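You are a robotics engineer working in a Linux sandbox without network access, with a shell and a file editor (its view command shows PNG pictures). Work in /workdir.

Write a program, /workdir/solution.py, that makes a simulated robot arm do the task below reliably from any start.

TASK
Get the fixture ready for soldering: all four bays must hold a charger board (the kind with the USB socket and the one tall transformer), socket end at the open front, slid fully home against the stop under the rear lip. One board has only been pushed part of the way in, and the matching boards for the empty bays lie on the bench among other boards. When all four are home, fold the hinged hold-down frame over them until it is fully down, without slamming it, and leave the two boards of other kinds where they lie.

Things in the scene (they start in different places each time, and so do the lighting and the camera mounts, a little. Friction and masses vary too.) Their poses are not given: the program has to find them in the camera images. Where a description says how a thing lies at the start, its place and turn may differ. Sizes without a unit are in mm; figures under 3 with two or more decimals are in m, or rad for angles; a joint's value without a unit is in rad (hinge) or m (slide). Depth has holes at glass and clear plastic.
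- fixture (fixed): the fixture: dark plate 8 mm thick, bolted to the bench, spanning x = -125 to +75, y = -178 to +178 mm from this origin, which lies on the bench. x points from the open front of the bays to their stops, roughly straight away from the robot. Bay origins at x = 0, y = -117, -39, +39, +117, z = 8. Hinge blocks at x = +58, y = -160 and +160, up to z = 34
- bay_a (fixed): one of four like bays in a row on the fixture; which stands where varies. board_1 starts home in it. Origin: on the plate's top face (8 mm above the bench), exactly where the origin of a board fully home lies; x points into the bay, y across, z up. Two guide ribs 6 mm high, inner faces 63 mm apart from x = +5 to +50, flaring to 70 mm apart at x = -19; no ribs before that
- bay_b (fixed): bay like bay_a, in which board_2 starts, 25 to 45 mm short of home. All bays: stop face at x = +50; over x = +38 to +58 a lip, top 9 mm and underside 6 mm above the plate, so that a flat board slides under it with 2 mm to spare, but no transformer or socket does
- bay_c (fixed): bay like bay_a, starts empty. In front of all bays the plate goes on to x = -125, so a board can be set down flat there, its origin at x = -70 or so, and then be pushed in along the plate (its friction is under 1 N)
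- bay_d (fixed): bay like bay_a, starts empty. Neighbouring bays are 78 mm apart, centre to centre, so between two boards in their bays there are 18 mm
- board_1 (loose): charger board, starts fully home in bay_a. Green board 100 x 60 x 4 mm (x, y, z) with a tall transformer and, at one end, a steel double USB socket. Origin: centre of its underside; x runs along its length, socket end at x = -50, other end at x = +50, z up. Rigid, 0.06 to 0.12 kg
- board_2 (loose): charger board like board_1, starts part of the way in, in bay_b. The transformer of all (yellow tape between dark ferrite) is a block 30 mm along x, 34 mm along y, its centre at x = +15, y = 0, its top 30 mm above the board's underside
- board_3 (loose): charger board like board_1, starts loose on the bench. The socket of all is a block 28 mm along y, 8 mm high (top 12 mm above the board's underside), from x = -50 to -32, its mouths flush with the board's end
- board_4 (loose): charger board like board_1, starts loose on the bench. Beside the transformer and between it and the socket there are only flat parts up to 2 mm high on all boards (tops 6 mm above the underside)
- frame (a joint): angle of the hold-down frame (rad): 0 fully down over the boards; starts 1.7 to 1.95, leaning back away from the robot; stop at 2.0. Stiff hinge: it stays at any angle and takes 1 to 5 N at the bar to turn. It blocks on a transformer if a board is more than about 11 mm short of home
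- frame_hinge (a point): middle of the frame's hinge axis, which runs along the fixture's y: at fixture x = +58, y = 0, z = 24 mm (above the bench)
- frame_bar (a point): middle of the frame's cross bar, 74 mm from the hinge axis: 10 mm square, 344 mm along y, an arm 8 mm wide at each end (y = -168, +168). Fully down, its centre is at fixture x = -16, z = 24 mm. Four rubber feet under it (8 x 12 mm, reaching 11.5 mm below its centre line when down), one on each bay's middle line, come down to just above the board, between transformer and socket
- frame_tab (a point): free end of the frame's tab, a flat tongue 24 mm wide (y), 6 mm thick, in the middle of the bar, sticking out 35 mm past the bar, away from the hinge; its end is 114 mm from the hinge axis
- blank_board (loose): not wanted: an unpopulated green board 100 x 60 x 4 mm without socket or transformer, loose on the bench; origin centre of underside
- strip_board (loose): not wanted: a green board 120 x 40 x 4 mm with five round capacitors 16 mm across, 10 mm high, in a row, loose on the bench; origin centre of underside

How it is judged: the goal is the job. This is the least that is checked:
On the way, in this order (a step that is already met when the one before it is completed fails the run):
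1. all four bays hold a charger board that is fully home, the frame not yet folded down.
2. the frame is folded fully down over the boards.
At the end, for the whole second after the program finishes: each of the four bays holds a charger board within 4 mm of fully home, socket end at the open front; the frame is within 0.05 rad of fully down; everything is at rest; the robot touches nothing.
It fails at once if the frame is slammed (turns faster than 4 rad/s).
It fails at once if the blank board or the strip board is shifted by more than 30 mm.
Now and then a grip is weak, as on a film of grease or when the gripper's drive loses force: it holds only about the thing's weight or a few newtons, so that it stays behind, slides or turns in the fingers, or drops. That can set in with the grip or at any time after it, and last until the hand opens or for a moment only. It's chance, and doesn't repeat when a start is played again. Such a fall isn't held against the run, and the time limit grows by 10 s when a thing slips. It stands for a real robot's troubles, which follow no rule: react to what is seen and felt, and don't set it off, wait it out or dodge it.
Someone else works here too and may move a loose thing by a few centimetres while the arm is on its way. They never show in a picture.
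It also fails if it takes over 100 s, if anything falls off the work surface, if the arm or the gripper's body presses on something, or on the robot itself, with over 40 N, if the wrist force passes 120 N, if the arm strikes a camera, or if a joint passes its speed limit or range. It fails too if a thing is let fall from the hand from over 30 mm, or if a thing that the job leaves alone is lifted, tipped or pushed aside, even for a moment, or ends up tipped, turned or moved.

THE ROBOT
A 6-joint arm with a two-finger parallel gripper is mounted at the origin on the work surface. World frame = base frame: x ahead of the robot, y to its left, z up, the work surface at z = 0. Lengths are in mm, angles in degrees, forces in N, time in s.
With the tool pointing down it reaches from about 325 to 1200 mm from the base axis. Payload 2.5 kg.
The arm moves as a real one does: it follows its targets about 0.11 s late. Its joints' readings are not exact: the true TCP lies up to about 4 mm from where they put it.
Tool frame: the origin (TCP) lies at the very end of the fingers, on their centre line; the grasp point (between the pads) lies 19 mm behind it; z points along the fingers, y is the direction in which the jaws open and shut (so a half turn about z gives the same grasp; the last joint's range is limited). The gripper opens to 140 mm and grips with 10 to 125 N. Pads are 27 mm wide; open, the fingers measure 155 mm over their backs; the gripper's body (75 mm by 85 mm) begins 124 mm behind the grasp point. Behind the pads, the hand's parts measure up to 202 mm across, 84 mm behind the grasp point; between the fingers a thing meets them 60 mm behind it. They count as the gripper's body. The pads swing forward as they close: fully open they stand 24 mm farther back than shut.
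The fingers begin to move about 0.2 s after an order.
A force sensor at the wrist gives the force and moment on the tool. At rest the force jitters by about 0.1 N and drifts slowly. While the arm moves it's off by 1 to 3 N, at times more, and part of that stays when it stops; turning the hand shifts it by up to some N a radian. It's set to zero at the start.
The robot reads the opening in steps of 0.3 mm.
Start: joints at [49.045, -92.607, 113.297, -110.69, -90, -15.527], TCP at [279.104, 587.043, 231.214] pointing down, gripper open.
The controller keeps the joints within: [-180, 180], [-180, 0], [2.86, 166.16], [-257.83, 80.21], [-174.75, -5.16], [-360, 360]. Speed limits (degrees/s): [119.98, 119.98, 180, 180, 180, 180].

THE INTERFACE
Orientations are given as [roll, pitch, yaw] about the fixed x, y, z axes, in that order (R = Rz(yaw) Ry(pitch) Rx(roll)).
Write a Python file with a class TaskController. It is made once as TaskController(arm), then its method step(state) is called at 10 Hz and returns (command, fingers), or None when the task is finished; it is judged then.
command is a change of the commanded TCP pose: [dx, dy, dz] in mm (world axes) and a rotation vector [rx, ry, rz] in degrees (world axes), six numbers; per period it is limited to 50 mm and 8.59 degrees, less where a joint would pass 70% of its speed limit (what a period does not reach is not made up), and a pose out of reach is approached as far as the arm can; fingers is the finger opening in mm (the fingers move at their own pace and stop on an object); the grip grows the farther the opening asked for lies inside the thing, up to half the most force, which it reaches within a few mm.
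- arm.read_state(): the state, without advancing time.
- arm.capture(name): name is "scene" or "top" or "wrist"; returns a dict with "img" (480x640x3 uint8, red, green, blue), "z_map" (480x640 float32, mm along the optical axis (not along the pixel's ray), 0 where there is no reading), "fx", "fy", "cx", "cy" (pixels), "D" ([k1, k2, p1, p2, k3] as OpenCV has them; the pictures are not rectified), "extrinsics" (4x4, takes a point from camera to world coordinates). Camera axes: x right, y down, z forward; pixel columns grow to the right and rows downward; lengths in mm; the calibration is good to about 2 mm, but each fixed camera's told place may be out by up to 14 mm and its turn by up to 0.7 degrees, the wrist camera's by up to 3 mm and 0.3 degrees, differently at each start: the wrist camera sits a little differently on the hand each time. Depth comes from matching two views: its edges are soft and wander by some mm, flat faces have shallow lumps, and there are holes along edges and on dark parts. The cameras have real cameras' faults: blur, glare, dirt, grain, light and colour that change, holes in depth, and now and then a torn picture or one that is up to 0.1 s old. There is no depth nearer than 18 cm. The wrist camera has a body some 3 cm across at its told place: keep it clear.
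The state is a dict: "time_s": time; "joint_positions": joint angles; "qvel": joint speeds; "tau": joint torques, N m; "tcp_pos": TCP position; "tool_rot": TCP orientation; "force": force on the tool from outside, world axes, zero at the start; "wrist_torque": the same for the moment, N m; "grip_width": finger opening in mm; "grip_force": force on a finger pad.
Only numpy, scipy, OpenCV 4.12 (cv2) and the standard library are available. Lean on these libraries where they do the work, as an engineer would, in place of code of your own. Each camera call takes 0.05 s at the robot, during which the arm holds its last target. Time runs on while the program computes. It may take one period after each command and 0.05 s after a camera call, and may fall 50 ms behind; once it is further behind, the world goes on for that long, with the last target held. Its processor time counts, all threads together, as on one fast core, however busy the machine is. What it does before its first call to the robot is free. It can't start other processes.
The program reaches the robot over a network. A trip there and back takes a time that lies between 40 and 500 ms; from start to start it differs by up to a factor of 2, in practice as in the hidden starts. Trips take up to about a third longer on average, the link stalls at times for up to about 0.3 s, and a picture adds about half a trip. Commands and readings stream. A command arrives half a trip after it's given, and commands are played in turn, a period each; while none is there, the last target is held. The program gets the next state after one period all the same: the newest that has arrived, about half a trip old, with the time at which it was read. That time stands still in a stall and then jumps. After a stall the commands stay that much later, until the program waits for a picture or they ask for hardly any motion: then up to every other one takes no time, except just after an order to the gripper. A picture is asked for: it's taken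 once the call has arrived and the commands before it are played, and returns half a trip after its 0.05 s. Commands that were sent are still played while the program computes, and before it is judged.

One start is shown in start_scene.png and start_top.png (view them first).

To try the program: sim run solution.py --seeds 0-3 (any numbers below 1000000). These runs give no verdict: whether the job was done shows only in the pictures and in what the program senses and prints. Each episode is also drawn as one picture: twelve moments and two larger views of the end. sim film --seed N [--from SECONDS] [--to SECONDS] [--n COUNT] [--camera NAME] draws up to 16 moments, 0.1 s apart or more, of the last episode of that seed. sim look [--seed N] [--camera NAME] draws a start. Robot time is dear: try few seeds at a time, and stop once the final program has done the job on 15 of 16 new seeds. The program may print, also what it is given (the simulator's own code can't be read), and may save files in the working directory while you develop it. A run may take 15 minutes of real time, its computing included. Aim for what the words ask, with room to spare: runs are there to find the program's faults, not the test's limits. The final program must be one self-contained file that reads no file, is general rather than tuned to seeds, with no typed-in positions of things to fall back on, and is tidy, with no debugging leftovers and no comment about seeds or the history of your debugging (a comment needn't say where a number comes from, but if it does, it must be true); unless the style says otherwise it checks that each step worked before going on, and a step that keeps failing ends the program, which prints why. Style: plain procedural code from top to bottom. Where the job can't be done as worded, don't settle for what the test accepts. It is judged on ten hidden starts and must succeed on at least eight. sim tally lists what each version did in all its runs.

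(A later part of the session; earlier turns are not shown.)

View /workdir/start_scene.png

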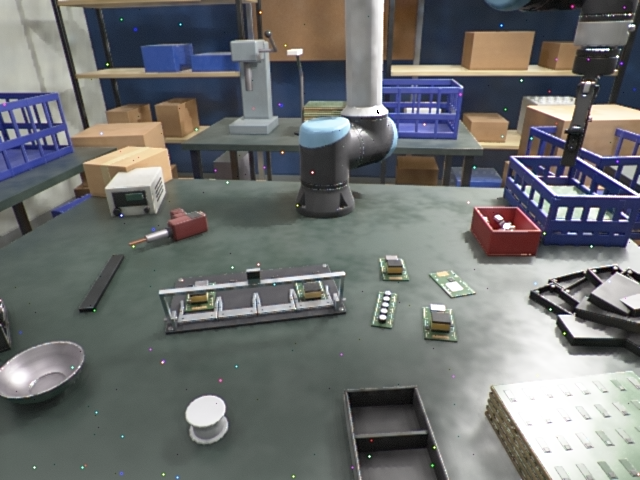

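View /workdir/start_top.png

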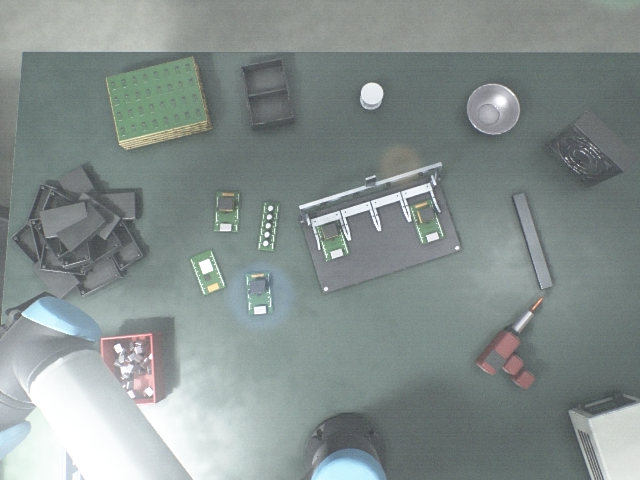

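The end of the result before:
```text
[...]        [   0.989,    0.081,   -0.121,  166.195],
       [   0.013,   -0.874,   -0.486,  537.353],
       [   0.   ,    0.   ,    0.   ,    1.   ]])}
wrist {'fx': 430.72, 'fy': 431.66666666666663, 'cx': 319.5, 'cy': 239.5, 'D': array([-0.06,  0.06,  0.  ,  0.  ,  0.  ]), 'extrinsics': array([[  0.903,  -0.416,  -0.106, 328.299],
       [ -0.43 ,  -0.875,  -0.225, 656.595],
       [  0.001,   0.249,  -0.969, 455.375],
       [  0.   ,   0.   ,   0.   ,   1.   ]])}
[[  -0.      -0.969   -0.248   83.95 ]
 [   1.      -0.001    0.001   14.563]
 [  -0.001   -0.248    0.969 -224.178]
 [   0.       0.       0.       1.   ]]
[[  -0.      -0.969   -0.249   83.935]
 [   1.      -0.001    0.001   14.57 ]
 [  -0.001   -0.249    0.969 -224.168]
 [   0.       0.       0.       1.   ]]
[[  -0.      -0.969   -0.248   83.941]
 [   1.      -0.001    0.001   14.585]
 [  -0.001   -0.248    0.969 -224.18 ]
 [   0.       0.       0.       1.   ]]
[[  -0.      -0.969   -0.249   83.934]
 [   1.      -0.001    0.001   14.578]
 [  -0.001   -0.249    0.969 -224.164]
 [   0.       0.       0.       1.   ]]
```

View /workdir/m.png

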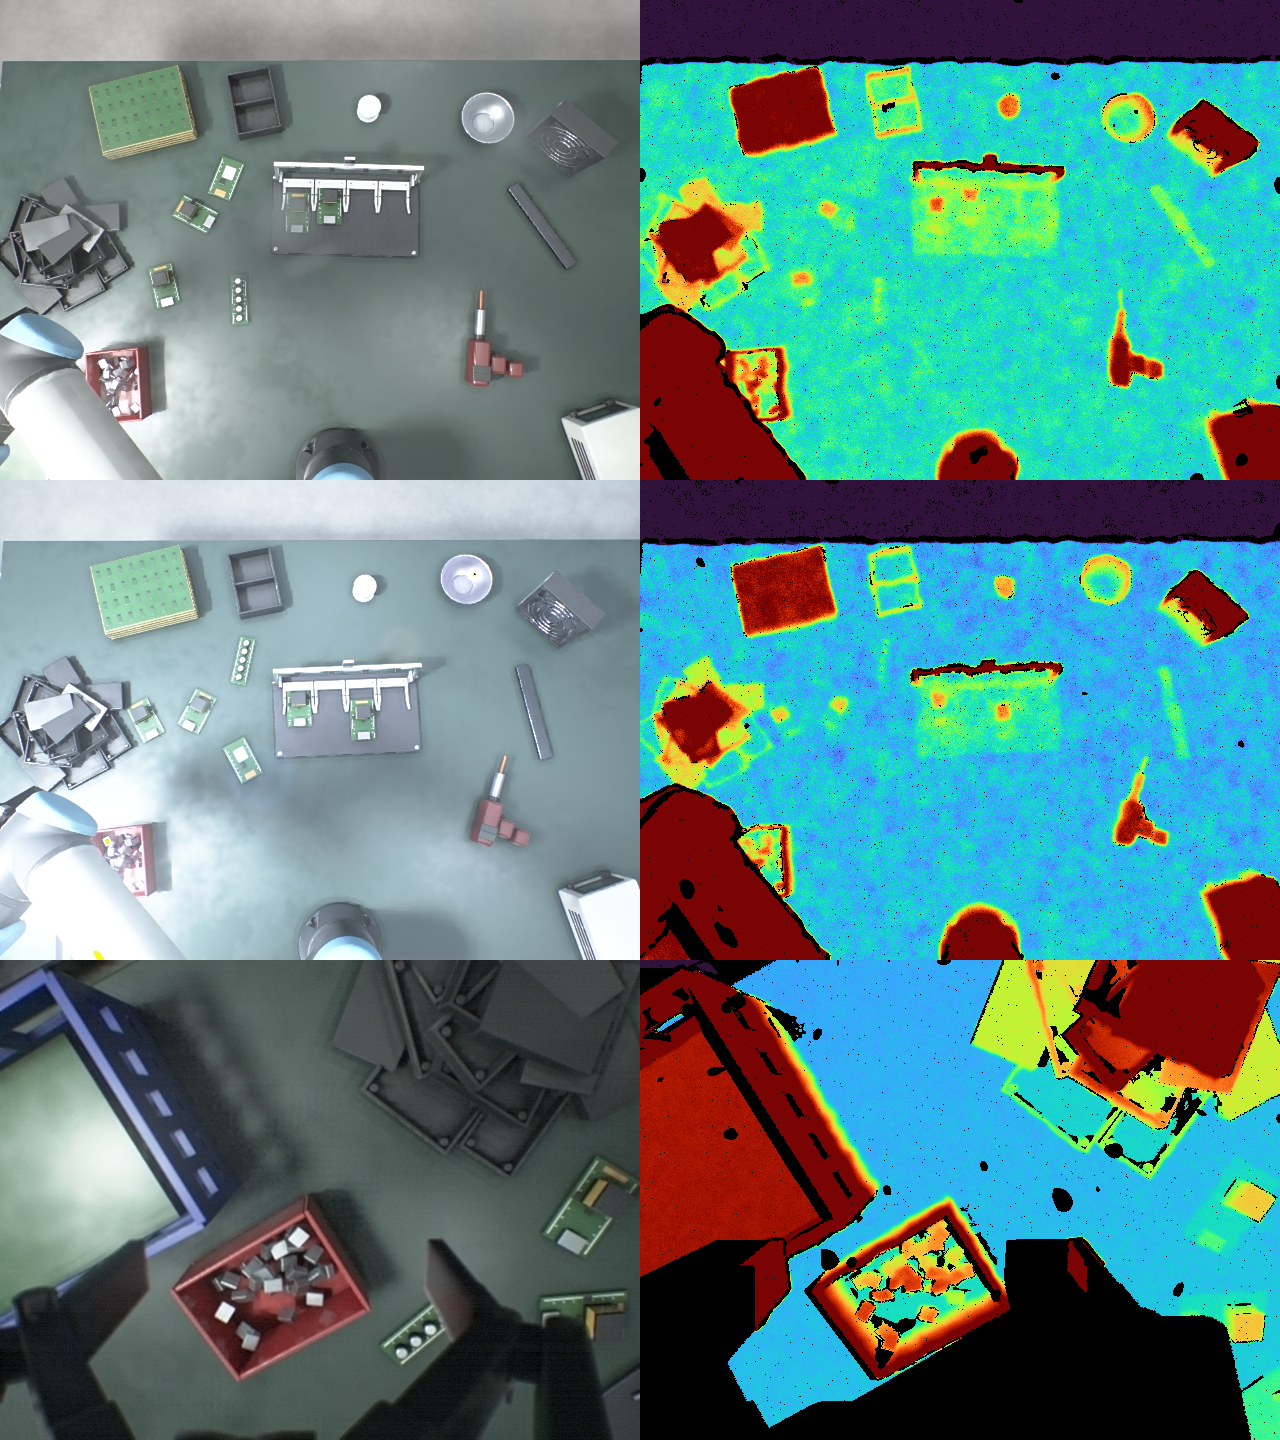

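```bash
cd /workdir; cat > per.py <<'E'
import pickle,numpy as np,cv2,time
from scipy import ndimage
def rot2(a): return np.array([[np.cos(a),-np.sin(a)],[np.sin(a),np.cos(a)]])
RAYS={}
def intr(c): return np.array([[c['fx'],0,c['cx']],[0,c['fy'],c['cy']],[0,0,1]]),np.array(c['D'],float)
def cloud(c):
    K,D=intr(c)
    u,v=np.meshgrid(np.arange(640.),np.arange(480.))
    p=cv2.undistortPoints(np.dstack([u,v]).reshape(-1,1,2),K,D).reshape(480,640,2)
    P=np.dstack([p,np.ones((480,640))])*c['z_map'][...,None]
    E=np.array(c['extrinsics']);return P@E[:3,:3].T+E[:3,3]
def plane(P):
    Q=P[::23];Q=Q[abs(Q[:,2])<30]
    h,e=np.histogram(Q[:,2],30,(-30,30));co=np.array([0,0,e[h.argmax()]+1])
    A=np.c_[Q[:,:2],np.ones(len(Q))]
    for t in(10,7,5,4,4):
        k=abs(A@co-Q[:,2])<t;co=np.linalg.lstsq(A[k],Q[k,2],rcond=None)[0]
    return co
if __name__=='__main__':
  rows=[]
  for i in range(10):
    c=pickle.load(open(f'data/s{i}.pkl','rb'))['top']
    ok=c['z_map']>0
    P=cloud(c)[ok];co=plane(P);print(co);P[:,2]-=P[:,:2]@co[:2]+co[2]
    cell=3;ij=np.round((P[:,:2]-[250,-500])/cell).astype(int);W,H=220,400
    k=(ij>=0).all(1)&(ij<[W,H]).all(1);f=ij[k,1]*W+ij[k,0]
    n=np.bincount(f,minlength=W*H).reshape(H,W)
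    L=np.dstack([np.bincount(f,w[k],W*H).reshape(H,W)/np.maximum(n,1) for w in [P[:,2],*c['img'][ok].T]])
    idx=ndimage.distance_transform_edt(n==0,return_distances=False,return_indices=True);L=L[tuple(idx)]
    h=cv2.applyColorMap(np.clip((L[...,0]+8)*4,0,255).astype('u1'),cv2.COLORMAP_TURBO)
    rows.append(np.hstack([L[...,:0:-1].astype('u1'),h]))
  rows+= [rows[0]*0]*2
  cv2.imwrite('m.png',np.vstack([np.hstack(rows[i:i+4]) for i in(0,4,8)]))
E
python3 per.py
```

View /workdir/m.png

```text
[-2.37629480e-03  2.45830121e-03  6.60782691e+00]
[-0.00412241  0.00926996 -1.79165583]
[3.50780237e-03 2.69339341e-03 1.01092830e+01]
[-2.24307572e-03 -7.75054532e-03  3.91359368e+00]
[-2.80492098e-03  3.35731828e-03 -1.39816014e+01]
[-0.0018599   0.00148206  1.17013806]
[ 2.06215749e-03 -6.11666266e-03  3.26886628e+00]
[ 9.83838691e-03 -1.50253680e-04 -9.21724675e+00]
[-4.78838685e-04 -2.00175017e-03  4.13858156e+00]
[ 1.99854417e-03 -1.02536827e-03  1.76747879e+00]
```

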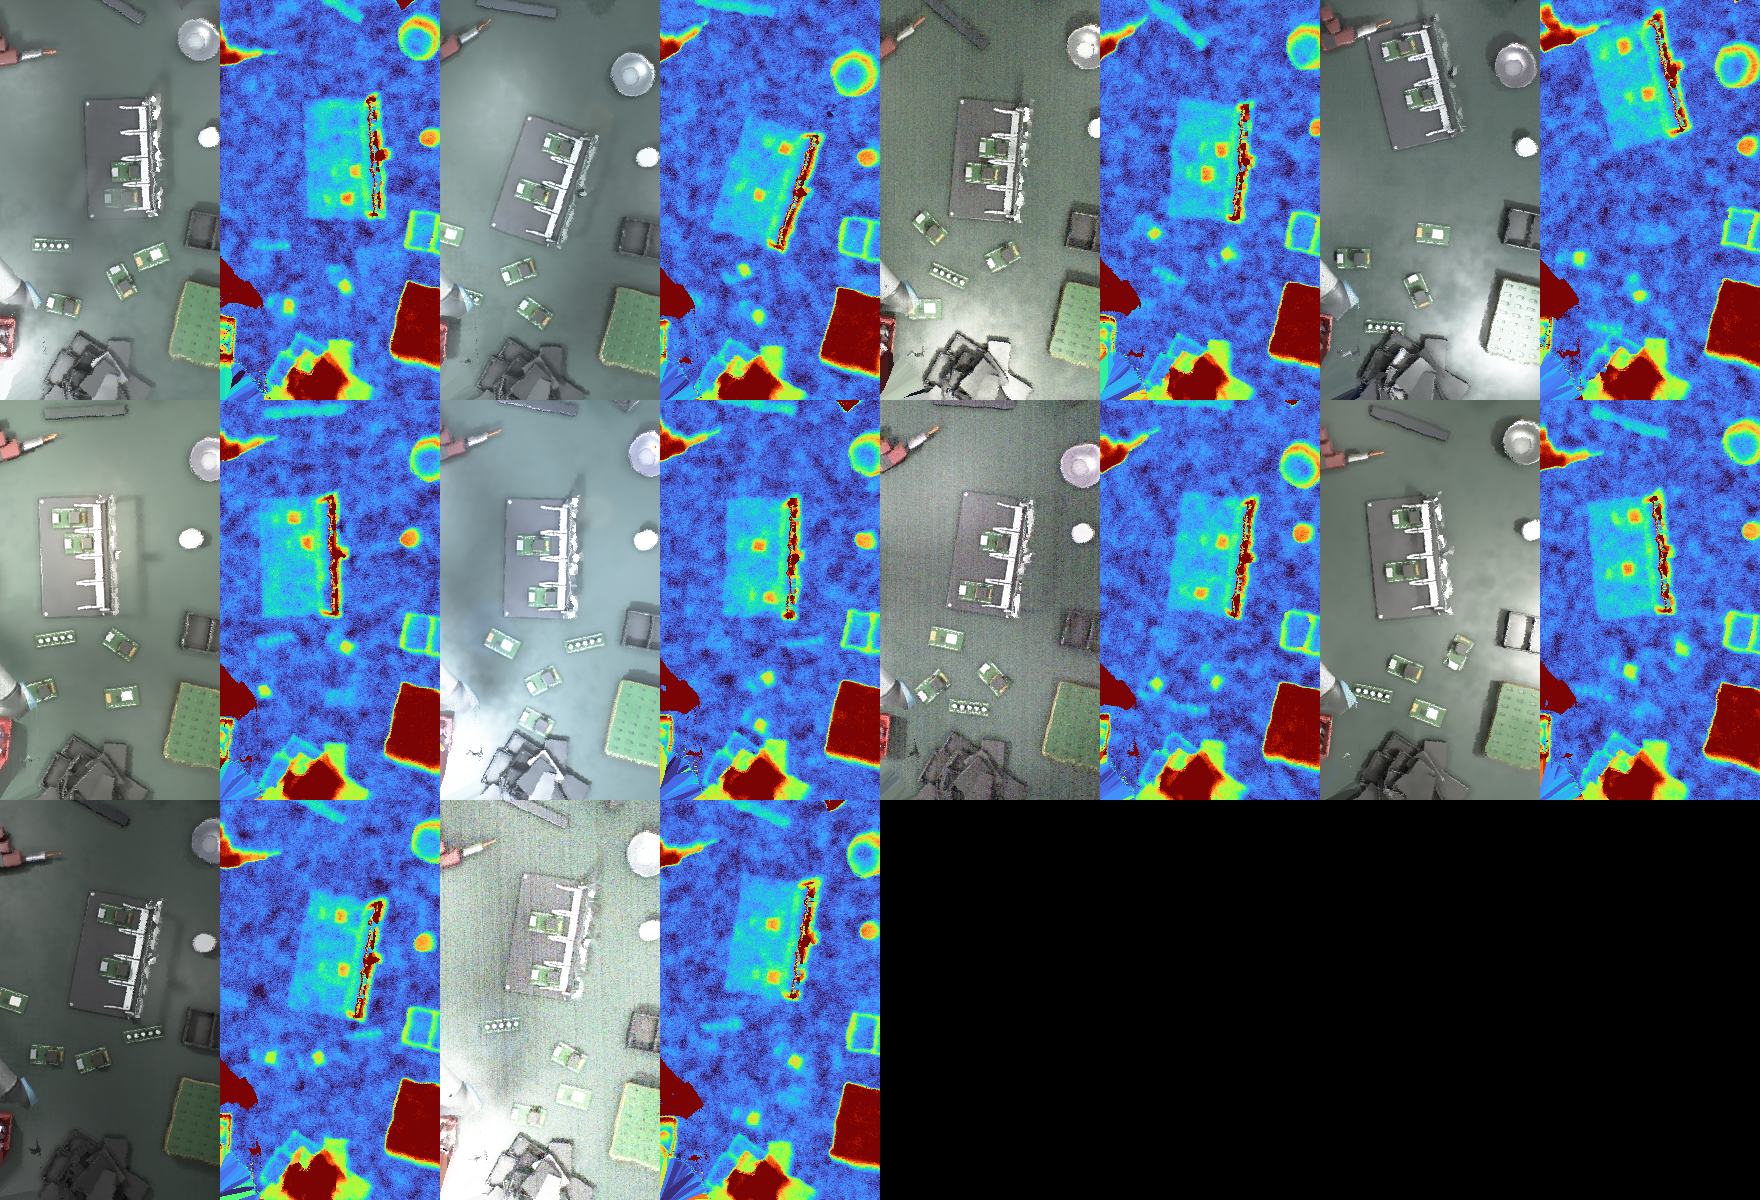

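```bash
cd /workdir; cat > base.py <<'E'
import numpy as np, cv2, pickle
from scipy import ndimage
from scipy.spatial.transform import Rotation
def rot2(a):
    a=np.radians(a);return np.array([[np.cos(a),-np.sin(a)],[np.sin(a),np.cos(a)]])
def wrap(a): return (a+180)%360-180
def at(p,x,y): return p[:2]+rot2(p[2])@[x,y]
def intr(c): return np.array([[c['fx'],0,c['cx']],[0,c['fy'],c['cy']],[0,0,1]]),np.array(c['D'],float)
def cloud(c):
    K,D=intr(c)
    v,u=np.nonzero(c['z_map']>0)
    p=cv2.undistortPoints(np.c_[u,v].astype('f4')[:,None],K,D)[:,0]
    P=np.c_[p,np.ones(len(p))]*c['z_map'][v,u][:,None]
    E=np.array(c['extrinsics']);return P@E[:3,:3].T+E[:3,3]
def plane(P):
    Q=P[::23];Q=Q[abs(Q[:,2])<30]
    h,e=np.histogram(Q[:,2],30,(-30,30));co=np.array([0,0,e[h.argmax()]+1])
    A=np.c_[Q[:,:2],np.ones(len(Q))]
    for t in(10,7,5,4,4):
        k=abs(A@co-Q[:,2])<t;co=np.linalg.lstsq(A[k],Q[k,2],rcond=None)[0]
    return co
def hmap(P,centre,half,cell):
    n=2*int(half/cell)+1
    ij=np.round((P[:,:2]-centre)/cell).astype(int)+n//2
    k=((ij>=0)&(ij<n)).all(1);f=ij[k,1]*n+ij[k,0]
    cnt=np.bincount(f,minlength=n*n).reshape(n,n)
    H=np.bincount(f,P[k,2],n*n).reshape(n,n)/np.maximum(cnt,1)
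    d,idx=ndimage.distance_transform_edt(cnt==0,return_indices=True)
    return H[tuple(idx)].astype('f4'),d*cell
def templ(boxes,hx,hy,cell):
    x,y=np.meshgrid(np.arange(-(hx//cell),hx//cell+1)*cell,np.arange(-(hy//cell),hy//cell+1)*cell)
    T=np.zeros(x.shape,'f4')
    for x0,x1,y0,y1,z in boxes: T[(x>=x0)&(x<=x1)&(y>=y0)&(y<=y1)]=z
    return T
def top(c):
    P=cloud(c);co=plane(P);P[:,2]-=P[:,:2]@co[:2]+co[2]
    P=P[(P[:,2]>-20)&(P[:,2]<160)];P[:,2]=np.minimum(P[:,2],45)
    cen=np.array([600.,0]);cell=5
    H,d=hmap(P,cen,650,cell);n=len(H);m=n//2
    T=cv2.GaussianBlur(templ([(-125,75,-178,178,8),(38,62,-160,160,17),(64,86,-172,172,42)],150,200,cell),(0,0),1)
    best=(-1,)
    for yaw in range(-60,61,3):
        R=rot2(yaw);M=np.c_[R,m-R@[m,m]]
        s=cv2.matchTemplate(cv2.warpAffine(H,M,(n,n),flags=cv2.INTER_LINEAR|cv2.WARP_INVERSE_MAP),T,cv2.TM_CCOEFF_NORMED)
        _,v,_,l=cv2.minMaxLoc(s)
        if v>best[0]: best=(v,np.r_[cen+R@(np.array(l)+np.array(T.shape[::-1])//2-m)*cell,yaw])
    S=cv2.GaussianBlur(H,(0,0),1.2)
    r=np.hypot(*np.mgrid[-9:10,-9:10])*cell
    ring=((r>30)&(r<45)).astype('f4');ring=cv2.filter2D(H,-1,ring/ring.sum())
    sc=S-ring
    out=[]
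    for j,i in zip(*np.nonzero((sc==ndimage.maximum_filter(sc,9))&(sc>10))):
        out.append((*(cen+(np.array([i,j])-m)*cell),S[j,i],ring[j,i]))
    return best,np.array(out)
E
python3 -c "
from base import *
import time
np.set_printoptions(precision=1,suppress=True,linewidth=200)
for i in range(10):
    t=time.process_time();b,o=top(pickle.load(open(f'data/s{i}.pkl','rb'))['top']);print(i,b,time.process_time()-t);o=o[o[:,3]<9];print(o[np.argsort(o[:,3])].T)
"
cat base.py > grab2.py; cat >> grab2.py <<'E'
G={}
def move(xyz,yaw,w):
    a=G['cmd'].copy();b=np.r_[xyz,yaw];d=b-a
    n=int(np.ceil(10*max(np.linalg.norm(d[:3])/260,abs(d[3])/45,np.sqrt(np.linalg.norm(d[:3])/250))))
    for k in range(1,n+1):
        p=a+d*(1-np.cos(np.pi*k/n))/2;s=p-G['cmd'];G['cmd']=p
        yield [*s[:3],0,0,s[3]],w
    e=[]
    for k in range(6):
        yield [0]*6,w
        e.append(round(float(np.linalg.norm(G['st']['tcp_pos']-b[:3])),2))
    print(e,G['st']['force'].round(1),G['st']['grip_width'])
def job(arm):
    st=G['st'];G['cmd']=np.r_[st['tcp_pos'],st['tool_rot'][2]]
    c=arm.capture('top');(v,f),o=top(c)
    o=o[(o[:,2]<33)];o=o[np.argsort(o[:,3])][:2]
    D={'f':f,'o':o}
    def cap(n): D[n]=arm.capture('wrist');D[n]['st']=arm.read_state()
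    for i,b in enumerate(o):
        yield from move([b[0]-45,b[1],130],0,70);cap(f'bh{i}')
        yield from move([b[0]-45,b[1],60],0,70);cap(f'bl{i}')
    yield from move([*at(f,-85,0),140],f[2],8);cap('fa');D['top']=arm.capture('top')
    yield from move([*at(f,-95,39),70],f[2],8);cap('fb')
    name=f"data/w_{int(abs(c['extrinsics'][0][3])*1000)}.pkl";pickle.dump(D,open(name,'wb'))
class TaskController:
    def __init__(s,arm): s.j=job(arm)
    def step(s,st):
        G['st']=st;return next(s.j,None)
E
```

```text
0 (0.6959794759750366, array([648.4, -32.6,  -3. ])) 0.44803749299999984
[[ 660.   975.   625.   580.   355.   455.   965.   440.   875.   825.   905.   705.   885.   815.   625.   890.   895. ]
 [-450.   170.   360.  -500.  -340.   415.   250.   560.   -85.   145.   155.  -205.   245.   210.   530.  -360.   205. ]
 [  11.3   23.4   28.4   13.9   27.    30.1   24.6   16.4   38.3   20.4   22.5   41.3   21.3   23.8   23.8   27.6   20.8]
 [   1.3    1.7    1.9    2.9    3.1    3.3    3.8    3.9    4.     4.3    5.9    6.4    6.7    6.7    8.6    8.8    8.9]]
1 (0.7816424369812012, array([595.7,  61.7,  18. ])) 0.4349028770000001
[[ 505.   545.   375.   450.   955.   795.   935.   880.   345.   870.   795.   860.   795.   775.   725.   615. ]
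 [ 310.   450.  -500.  -485.   200.   190.   270.   170.  -400.   -30.   250.   265.  -225.  -300.   -85.   245. ]
 [  27.7   26.7   13.3   12.8   23.    21.3   23.    19.7   33.    37.9   18.6   20.7   19.3   28.3   31.    35.7]
 [   0.5    1.6    1.8    2.6    3.4    4.1    4.6    4.6    4.7    4.7    5.     5.1    5.7    6.3    6.6    8.4]]
2 (0.7530498504638672, array([606. , -19.7,   3. ])) 0.4728937740000001
[[ 545.   495.   980.   415.   830.   455.   630.   815.   905.   965.   335.   885.   900.   670.   685.   895.   895.   655. ]
 [-375.  -420.   170.   200.   145.   330.   260.   225.  -120.   255.  -410.   250.   170.   650.  -175.   210.  -305.   155. ]
 [  13.3   12.7   22.4   29.6   20.1   13.1   27.8   20.8   39.6   22.2   34.9   20.2   21.7   20.1   40.3   19.5   28.1   40.3]
 [  -0.1    1.3    1.4    1.9    2.1    2.4    2.8    3.3    3.4    3.5    5.3    5.7    6.4    7.5    7.5    8.2    8.5    8.6]]
3 (0.6525739431381226, array([ 574.9, -267.6,  -15. ])) 0.4327031410000002
[[ 985.   530.   545.   365.   800.   870.   820.   805.   970.   565.   955.   900.   780.   870.   665.   400. ]
 [ -50.   330.   385.   270.   225.   -65.   135.   180.   200.  -525.   250.   150.  -300.   240.   650.  -410. ]
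 [   2.7   12.6   28.3   27.8   20.9   38.7   19.    19.    25.4   16.2   22.2   23.9   20.5   23.7   25.5   31.2]
 [  -7.5    1.4    2.2    2.8    3.     3.9    4.2    4.4    4.5    4.5    4.6    5.6    5.9    6.     8.6    8.7]]
4 (0.7273318767547607, array([518. , -35.8,  -3. ])) 0.44003305800000003
[[ 975.   380.   965.   415.   585.   625.   815.   795.   945.   425.   815.   830.   885.   875.   880.   360.   855.   280.   225.   585. ]
 [ 115.   370.   180.  -460.  -475.   240.   -85.   225.   260.   565.   150.  -300.   160.   250.  -265.  -375.  -370.   465.  -420.  -210. ]
 [   5.8   27.7   22.3   12.9   11.9   28.9   38.5   22.1   21.2   14.9   21.2   19.1   20.4   21.5   24.6   32.6   31.4   38.6   43.6   36.5]
 [  -5.1    0.4    0.6    1.4    1.8    2.7    3.4    3.6    3.9    4.     4.4    5.     5.3    5.3    5.5    5.6    7.8    7.9    8.6    8.8]]
5 (0.7651994228363037, array([576.3, -26.3,   3. ])) 0.4526090549999999
[[ 980.   445.   630.   550.   570.   800.   540.   860.   965.   820.   370.   870.   810.   890.   640.   845.   855.   650.   615. ]
 [-140.  -505.  -475.   475.   330.   230.  -490.   -80.   185.   140.  -385.   245.   190.   145.   145.  -295.  -385.  -195.   535. ]
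 [   4.3   10.4   14.6   29.2   28.7   18.4   13.7   36.    24.4   21.1   31.2   24.2   18.    25.1   42.6   18.6   28.5   43.3   24. ]
 [  -6.     0.1    0.7    2.     2.     2.6    2.7    2.9    3.6    4.4    4.7    4.8    4.8    5.3    5.5    5.7    7.8    8.5    9. ]]
6 (0.8142795562744141, array([610.4, -33.8,   9. ])) 0.4526602689999999
[[ 985.   535.   965.   420.   595.   375.   795.   885.   810.   950.   805.   370.   855.   865.   870.   705.   655. ]
 [-170.   430.   180.   350.   345.   650.   225.   150.   145.   250.  -275.  -380.  -100.   245.  -245.  -195.   140. ]
 [   4.    10.4   21.1   26.5   25.5   12.7   20.4   22.7   18.7   20.7   17.8   30.4   39.5   24.5   25.8   40.9   41.2]
 [  -6.8    0.1    1.2    1.6    1.9    2.4    3.     3.9    3.9    4.     5.2    5.4    5.5    6.1    6.3    7.7    7.7]]
7 (0.72592693567276, array([546.6, -29.6,  -6. ])) 0.43810232399999993
[[ 980.   420.   470.   520.   670.   885.   805.   960.   815.   375.   895.   660.   885.   635. ]
 [ 175.  -465.   505.   315.   245.  -110.   225.   250.   150.  -335.   155.   650.   210.   130. ]
 [  20.5   12.3   14.6   28.4   25.2   35.3   21.3   23.    26.6   32.4   21.5   24.    23.7   37.5]
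 [  -2.1    1.4    1.5    2.     3.     3.4    4.     4.1    4.7    5.4    5.5    8.4    8.5    8.6]]
8 (0.7626416683197021, array([625.2, -31.4,   9. ])) 0.4462837660000005
[[ 545.   970.   535.   400.   585.   820.   335.   860.   800.   895.   965.   830.   955.   875.   890.   665.   670.   360.   140.   730.   715. ]
 [ 270.   165.  -485.   275.  -455.   130.   650.   -75.   210.   140.   215.  -360.   250.   235.   185.   145.   650.  -330.   445.  -185.   -90. ]
 [  28.4   22.    13.1   25.6   13.3   19.8   15.1   35.8   21.6   21.3   24.5   18.9   24.8   18.    17.9   39.3   24.8   33.8   43.6   40.9   34.4]
 [   1.4    2.     3.     3.     3.2    3.4    3.6    4.1    5.     5.3    5.3    5.4    5.7    6.     6.8    7.4    7.7    7.8    8.3    8.8    8.9]]
9 (0.7238589525222778, array([613.3, -84. ,   9. ])) 0.4216025140000008
[[ 995.   990.   475.   985.   495.   440.   620.   530.   965.   655.   870.   890.   835.   365.   650.   825.   905.   840.   675. ]
 [-380.  -605.   170.   185.  -485.  -515.  -435.   455.   260.   285.  -110.   250.  -295.  -355.    85.   175.   160.  -380.    30. ]
 [   4.6    4.2   11.3   25.    12.7   12.8   12.7   28.8   24.3   29.9   37.8   18.9   18.9   30.2   39.2   25.5   22.1   27.3   31.7]
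 [  -6.1   -5.9    0.6    1.     1.6    2.     2.4    2.8    3.     3.     3.     4.4    4.8    4.8    5.3    6.1    6.4    7.     7.1]]
```

```bash
cd /workdir; sed -i 's/o=o\[(o\[:,2\]<33)\]/o=o[(o[:,2]<31)\&(o[:,2]>25.2)]/' grab2.py; for s in 5 6 8 9; do sim run grab2.py --seeds $s; done; ls data
```

```text
seed 5: ran (12.44 s, 0.08 s of it while the program computed)
  peaks (forces smoothed over 0.04 s; joint_speed as a share of its limit): {'wrist_N': 1.51, 'joint_speed': 0.36}
  printed:
    [4.64, 0.8, 0.05, 0.03, 0.01, 0.02] [ 0.2 -0.   0.1] 70.052
    [6.83, 1.06, 0.2, 0.07, 0.01, 0.02] [ 0.4 -0.2 -0. ] 70.052
    [7.57, 1.35, 0.18, 0.05, 0.05, 0.02] [ 0.5 -0.1 -0.1] 70.052
    [6.94, 1.11, 0.17, 0.03, 0.02, 0.03] [ 0.4 -0.3  0.1] 70.052
    [6.37, 1.1, 0.09, 0.03, 0.02, 0.02] [ 0.4 -0.1  0. ] 7.967999999999999
    [7.84, 1.32, 0.15, 0.02, 0.01, 0.02] [ 0.3 -0.3  0.2] 7.967999999999999
seed 5 drawn, picture: /workdir/pics/film_11_5.png
1 run
seed 6: ran (12.28 s, 0.07 s of it while the program computed)
  peaks (forces smoothed over 0.04 s; joint_speed as a share of its limit): {'wrist_N': 1.77, 'joint_speed': 0.35}
  printed:
    [3.79, 0.61, 0.08, 0.03, 0.02, 0.03] [ 0.2 -0.2  0. ] 70.052
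    [5.52, 0.8, 0.16, 0.07, 0.04, 0.03] [ 0.3 -0.6  0.2] 70.052
    [6.69, 0.9, 0.03, 0.02, 0.03, 0.01] [-0.  -0.4 -0.1] 70.052
    [5.47, 0.72, 0.15, 0.07, 0.01, 0.03] [ 0.1 -0.4  0.1] 70.052
    [4.83, 0.73, 0.02, 0.03, 0.02, 0.01] [ 0.3 -0.3  0. ] 7.967999999999999
    [6.2, 0.81, 0.13, 0.07, 0.03, 0.03] [ 0.1 -0.5  0.2] 7.967999999999999
seed 6 drawn, picture: /workdir/pics/film_12_6.png
1 run
seed 8: ran (12.83 s, 0.07 s of it while the program computed)
  peaks (forces smoothed over 0.04 s; joint_speed as a share of its limit): {'wrist_N': 1.51, 'joint_speed': 0.36}; upsets: ['board_3 was moved 16 mm at 1.5 s']
  printed:
    [8.25, 1.51, 0.12, 0.07, 0.07, 0.04] [-0.2  0.9 -0.2] 70.052
    [8.48, 2.01, 0.23, 0.08, 0.03, 0.02] [-0.   0.9  0.1] 70.052
    [11.34, 2.37, 0.33, 0.05, 0.02, 0.02] [-0.1  0.8  0. ] 70.052
    [9.33, 1.64, 0.22, 0.09, 0.04, 0.02] [-0.2  0.8  0.1] 70.052
    [7.89, 1.79, 0.12, 0.04, 0.04, 0.02] [-0.3  0.7  0. ] 7.967999999999999
    [10.7, 1.85, 0.18, 0.06, 0.02, 0.04] [-0.2  0.6  0.1] 7.967999999999999
seed 8 drawn, picture: /workdir/pics/film_13_8.png
1 run
seed 9: ran (12.32 s, 0.08 s of it while the program computed)
  peaks (forces smoothed over 0.04 s; joint_speed as a share of its limit): {'wrist_N': 1.74, 'joint_speed': 0.33}; upsets: ['board_3 was moved 22 mm at 4.4 s']
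  printed:
    [4.5, 0.77, 0.04, 0.03, 0.07, 0.04] [-0.5 -0.3 -0.1] 70.052
    [4.85, 0.59, 0.11, 0.03, 0.05, 0.05] [-0.4 -0.4 -0.1] 70.052
    [6.59, 0.93, 0.1, 0.06, 0.04, 0.03] [-0.4 -0.2 -0.2] 70.052
    [5.46, 0.73, 0.1, 0.03, 0.02, 0.03] [-0.3 -0.3  0. ] 70.052
    [4.29, 0.63, 0.06, 0.03, 0.04, 0.04] [-0.2 -0.2 -0.2] 7.967999999999999
    [5.52, 0.63, 0.09, 0.04, 0.04, 0.05] [-0.3 -0.2 -0. ] 7.967999999999999
seed 9 drawn, picture: /workdir/pics/film_14_9.png
1 run
s0.pkl
s1.pkl
s2.pkl
s3.pkl
s4.pkl
s5.pkl
s6.pkl
s7.pkl
s8.pkl
s9.pkl
w_363283.pkl
w_367833.pkl
w_382653.pkl
w_386620.pkl
```

```bash
cd /workdir; mv data/w_363283.pkl data/w5.pkl; mv data/w_386620.pkl data/w6.pkl; mv data/w_382653.pkl data/w8.pkl; mv data/w_367833.pkl data/w9.pkl
python3 -c "
from base import *
rows=[]
for s in (5,6,8,9):
    D=pickle.load(open(f'data/w{s}.pkl','rb'))
    rows.append(np.hstack([D[k]['img'][...,::-1] for k in ('bl0','fa','fb')]))
cv2.imwrite('m.png',np.vstack(rows))
rows=[]
for s in (5,6,8,9):
    D=pickle.load(open(f'data/w{s}.pkl','rb'));r=[]
    for k,cen,half in (('bh1',D['o'][1][:2],110),('bl0',D['o'][0][:2],110),('fa',D['f'][:2],200),('fb',D['f'][:2],200)):
        P=cloud(D[k]);print(s,k,plane(P)@[[1,0,cen[0]],[0,1,cen[1]],[0,0,1]]);P=P[P[:,2]<50];H,d=hmap(P,cen,half,1)
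        h=cv2.applyColorMap(np.clip((H+5)*5.5,0,255).astype('u1'),cv2.COLORMAP_TURBO);h[d>1]=0
        r.append(cv2.resize(h,(480,480),interpolation=cv2.INTER_NEAREST))
    rows.append(np.hstack(r))
cv2.imwrite('m2.png',np.vstack(rows))
"
```

View /workdir/m.png

View /workdir/m2.png

```text
5 bh1 [-0.00455421 -0.00491553  0.14828169]
5 bl0 [-0.00348393 -0.00612944  0.35178074]
5 fa [0.00832009 0.01279444 5.76343696]
5 fb [3.31504395e-02 1.73804602e-03 8.86635374e+00]
6 bh1 [-0.0055571  -0.00441241  2.09729624]
6 bl0 [-9.00886231e-04 -5.71419165e-03  2.18290268e+00]
6 fa [-8.73674134e-04  1.54970089e-02  6.76388720e+00]
6 fb [3.61462830e-02 1.47579938e-03 1.12914808e+01]
8 bh1 [-0.00333095 -0.0096966   1.56159929]
8 bl0 [-1.51629219e-03 -1.10969504e-02  1.59699136e+00]
8 fa [-0.00672509  0.01505758  6.48860518]
8 fb [ 3.64475628e-02 -1.04870003e-03  1.11307175e+01]
9 bh1 [-0.00116708 -0.00660954 -0.02506361]
9 bl0 [ 0.00545319 -0.00791257  0.65379581]
9 fa [-0.0034265  -0.00304044 -0.60944734]
9 fb [ 3.94966509e-02 -4.57741435e-03  9.26997686e+00]
```

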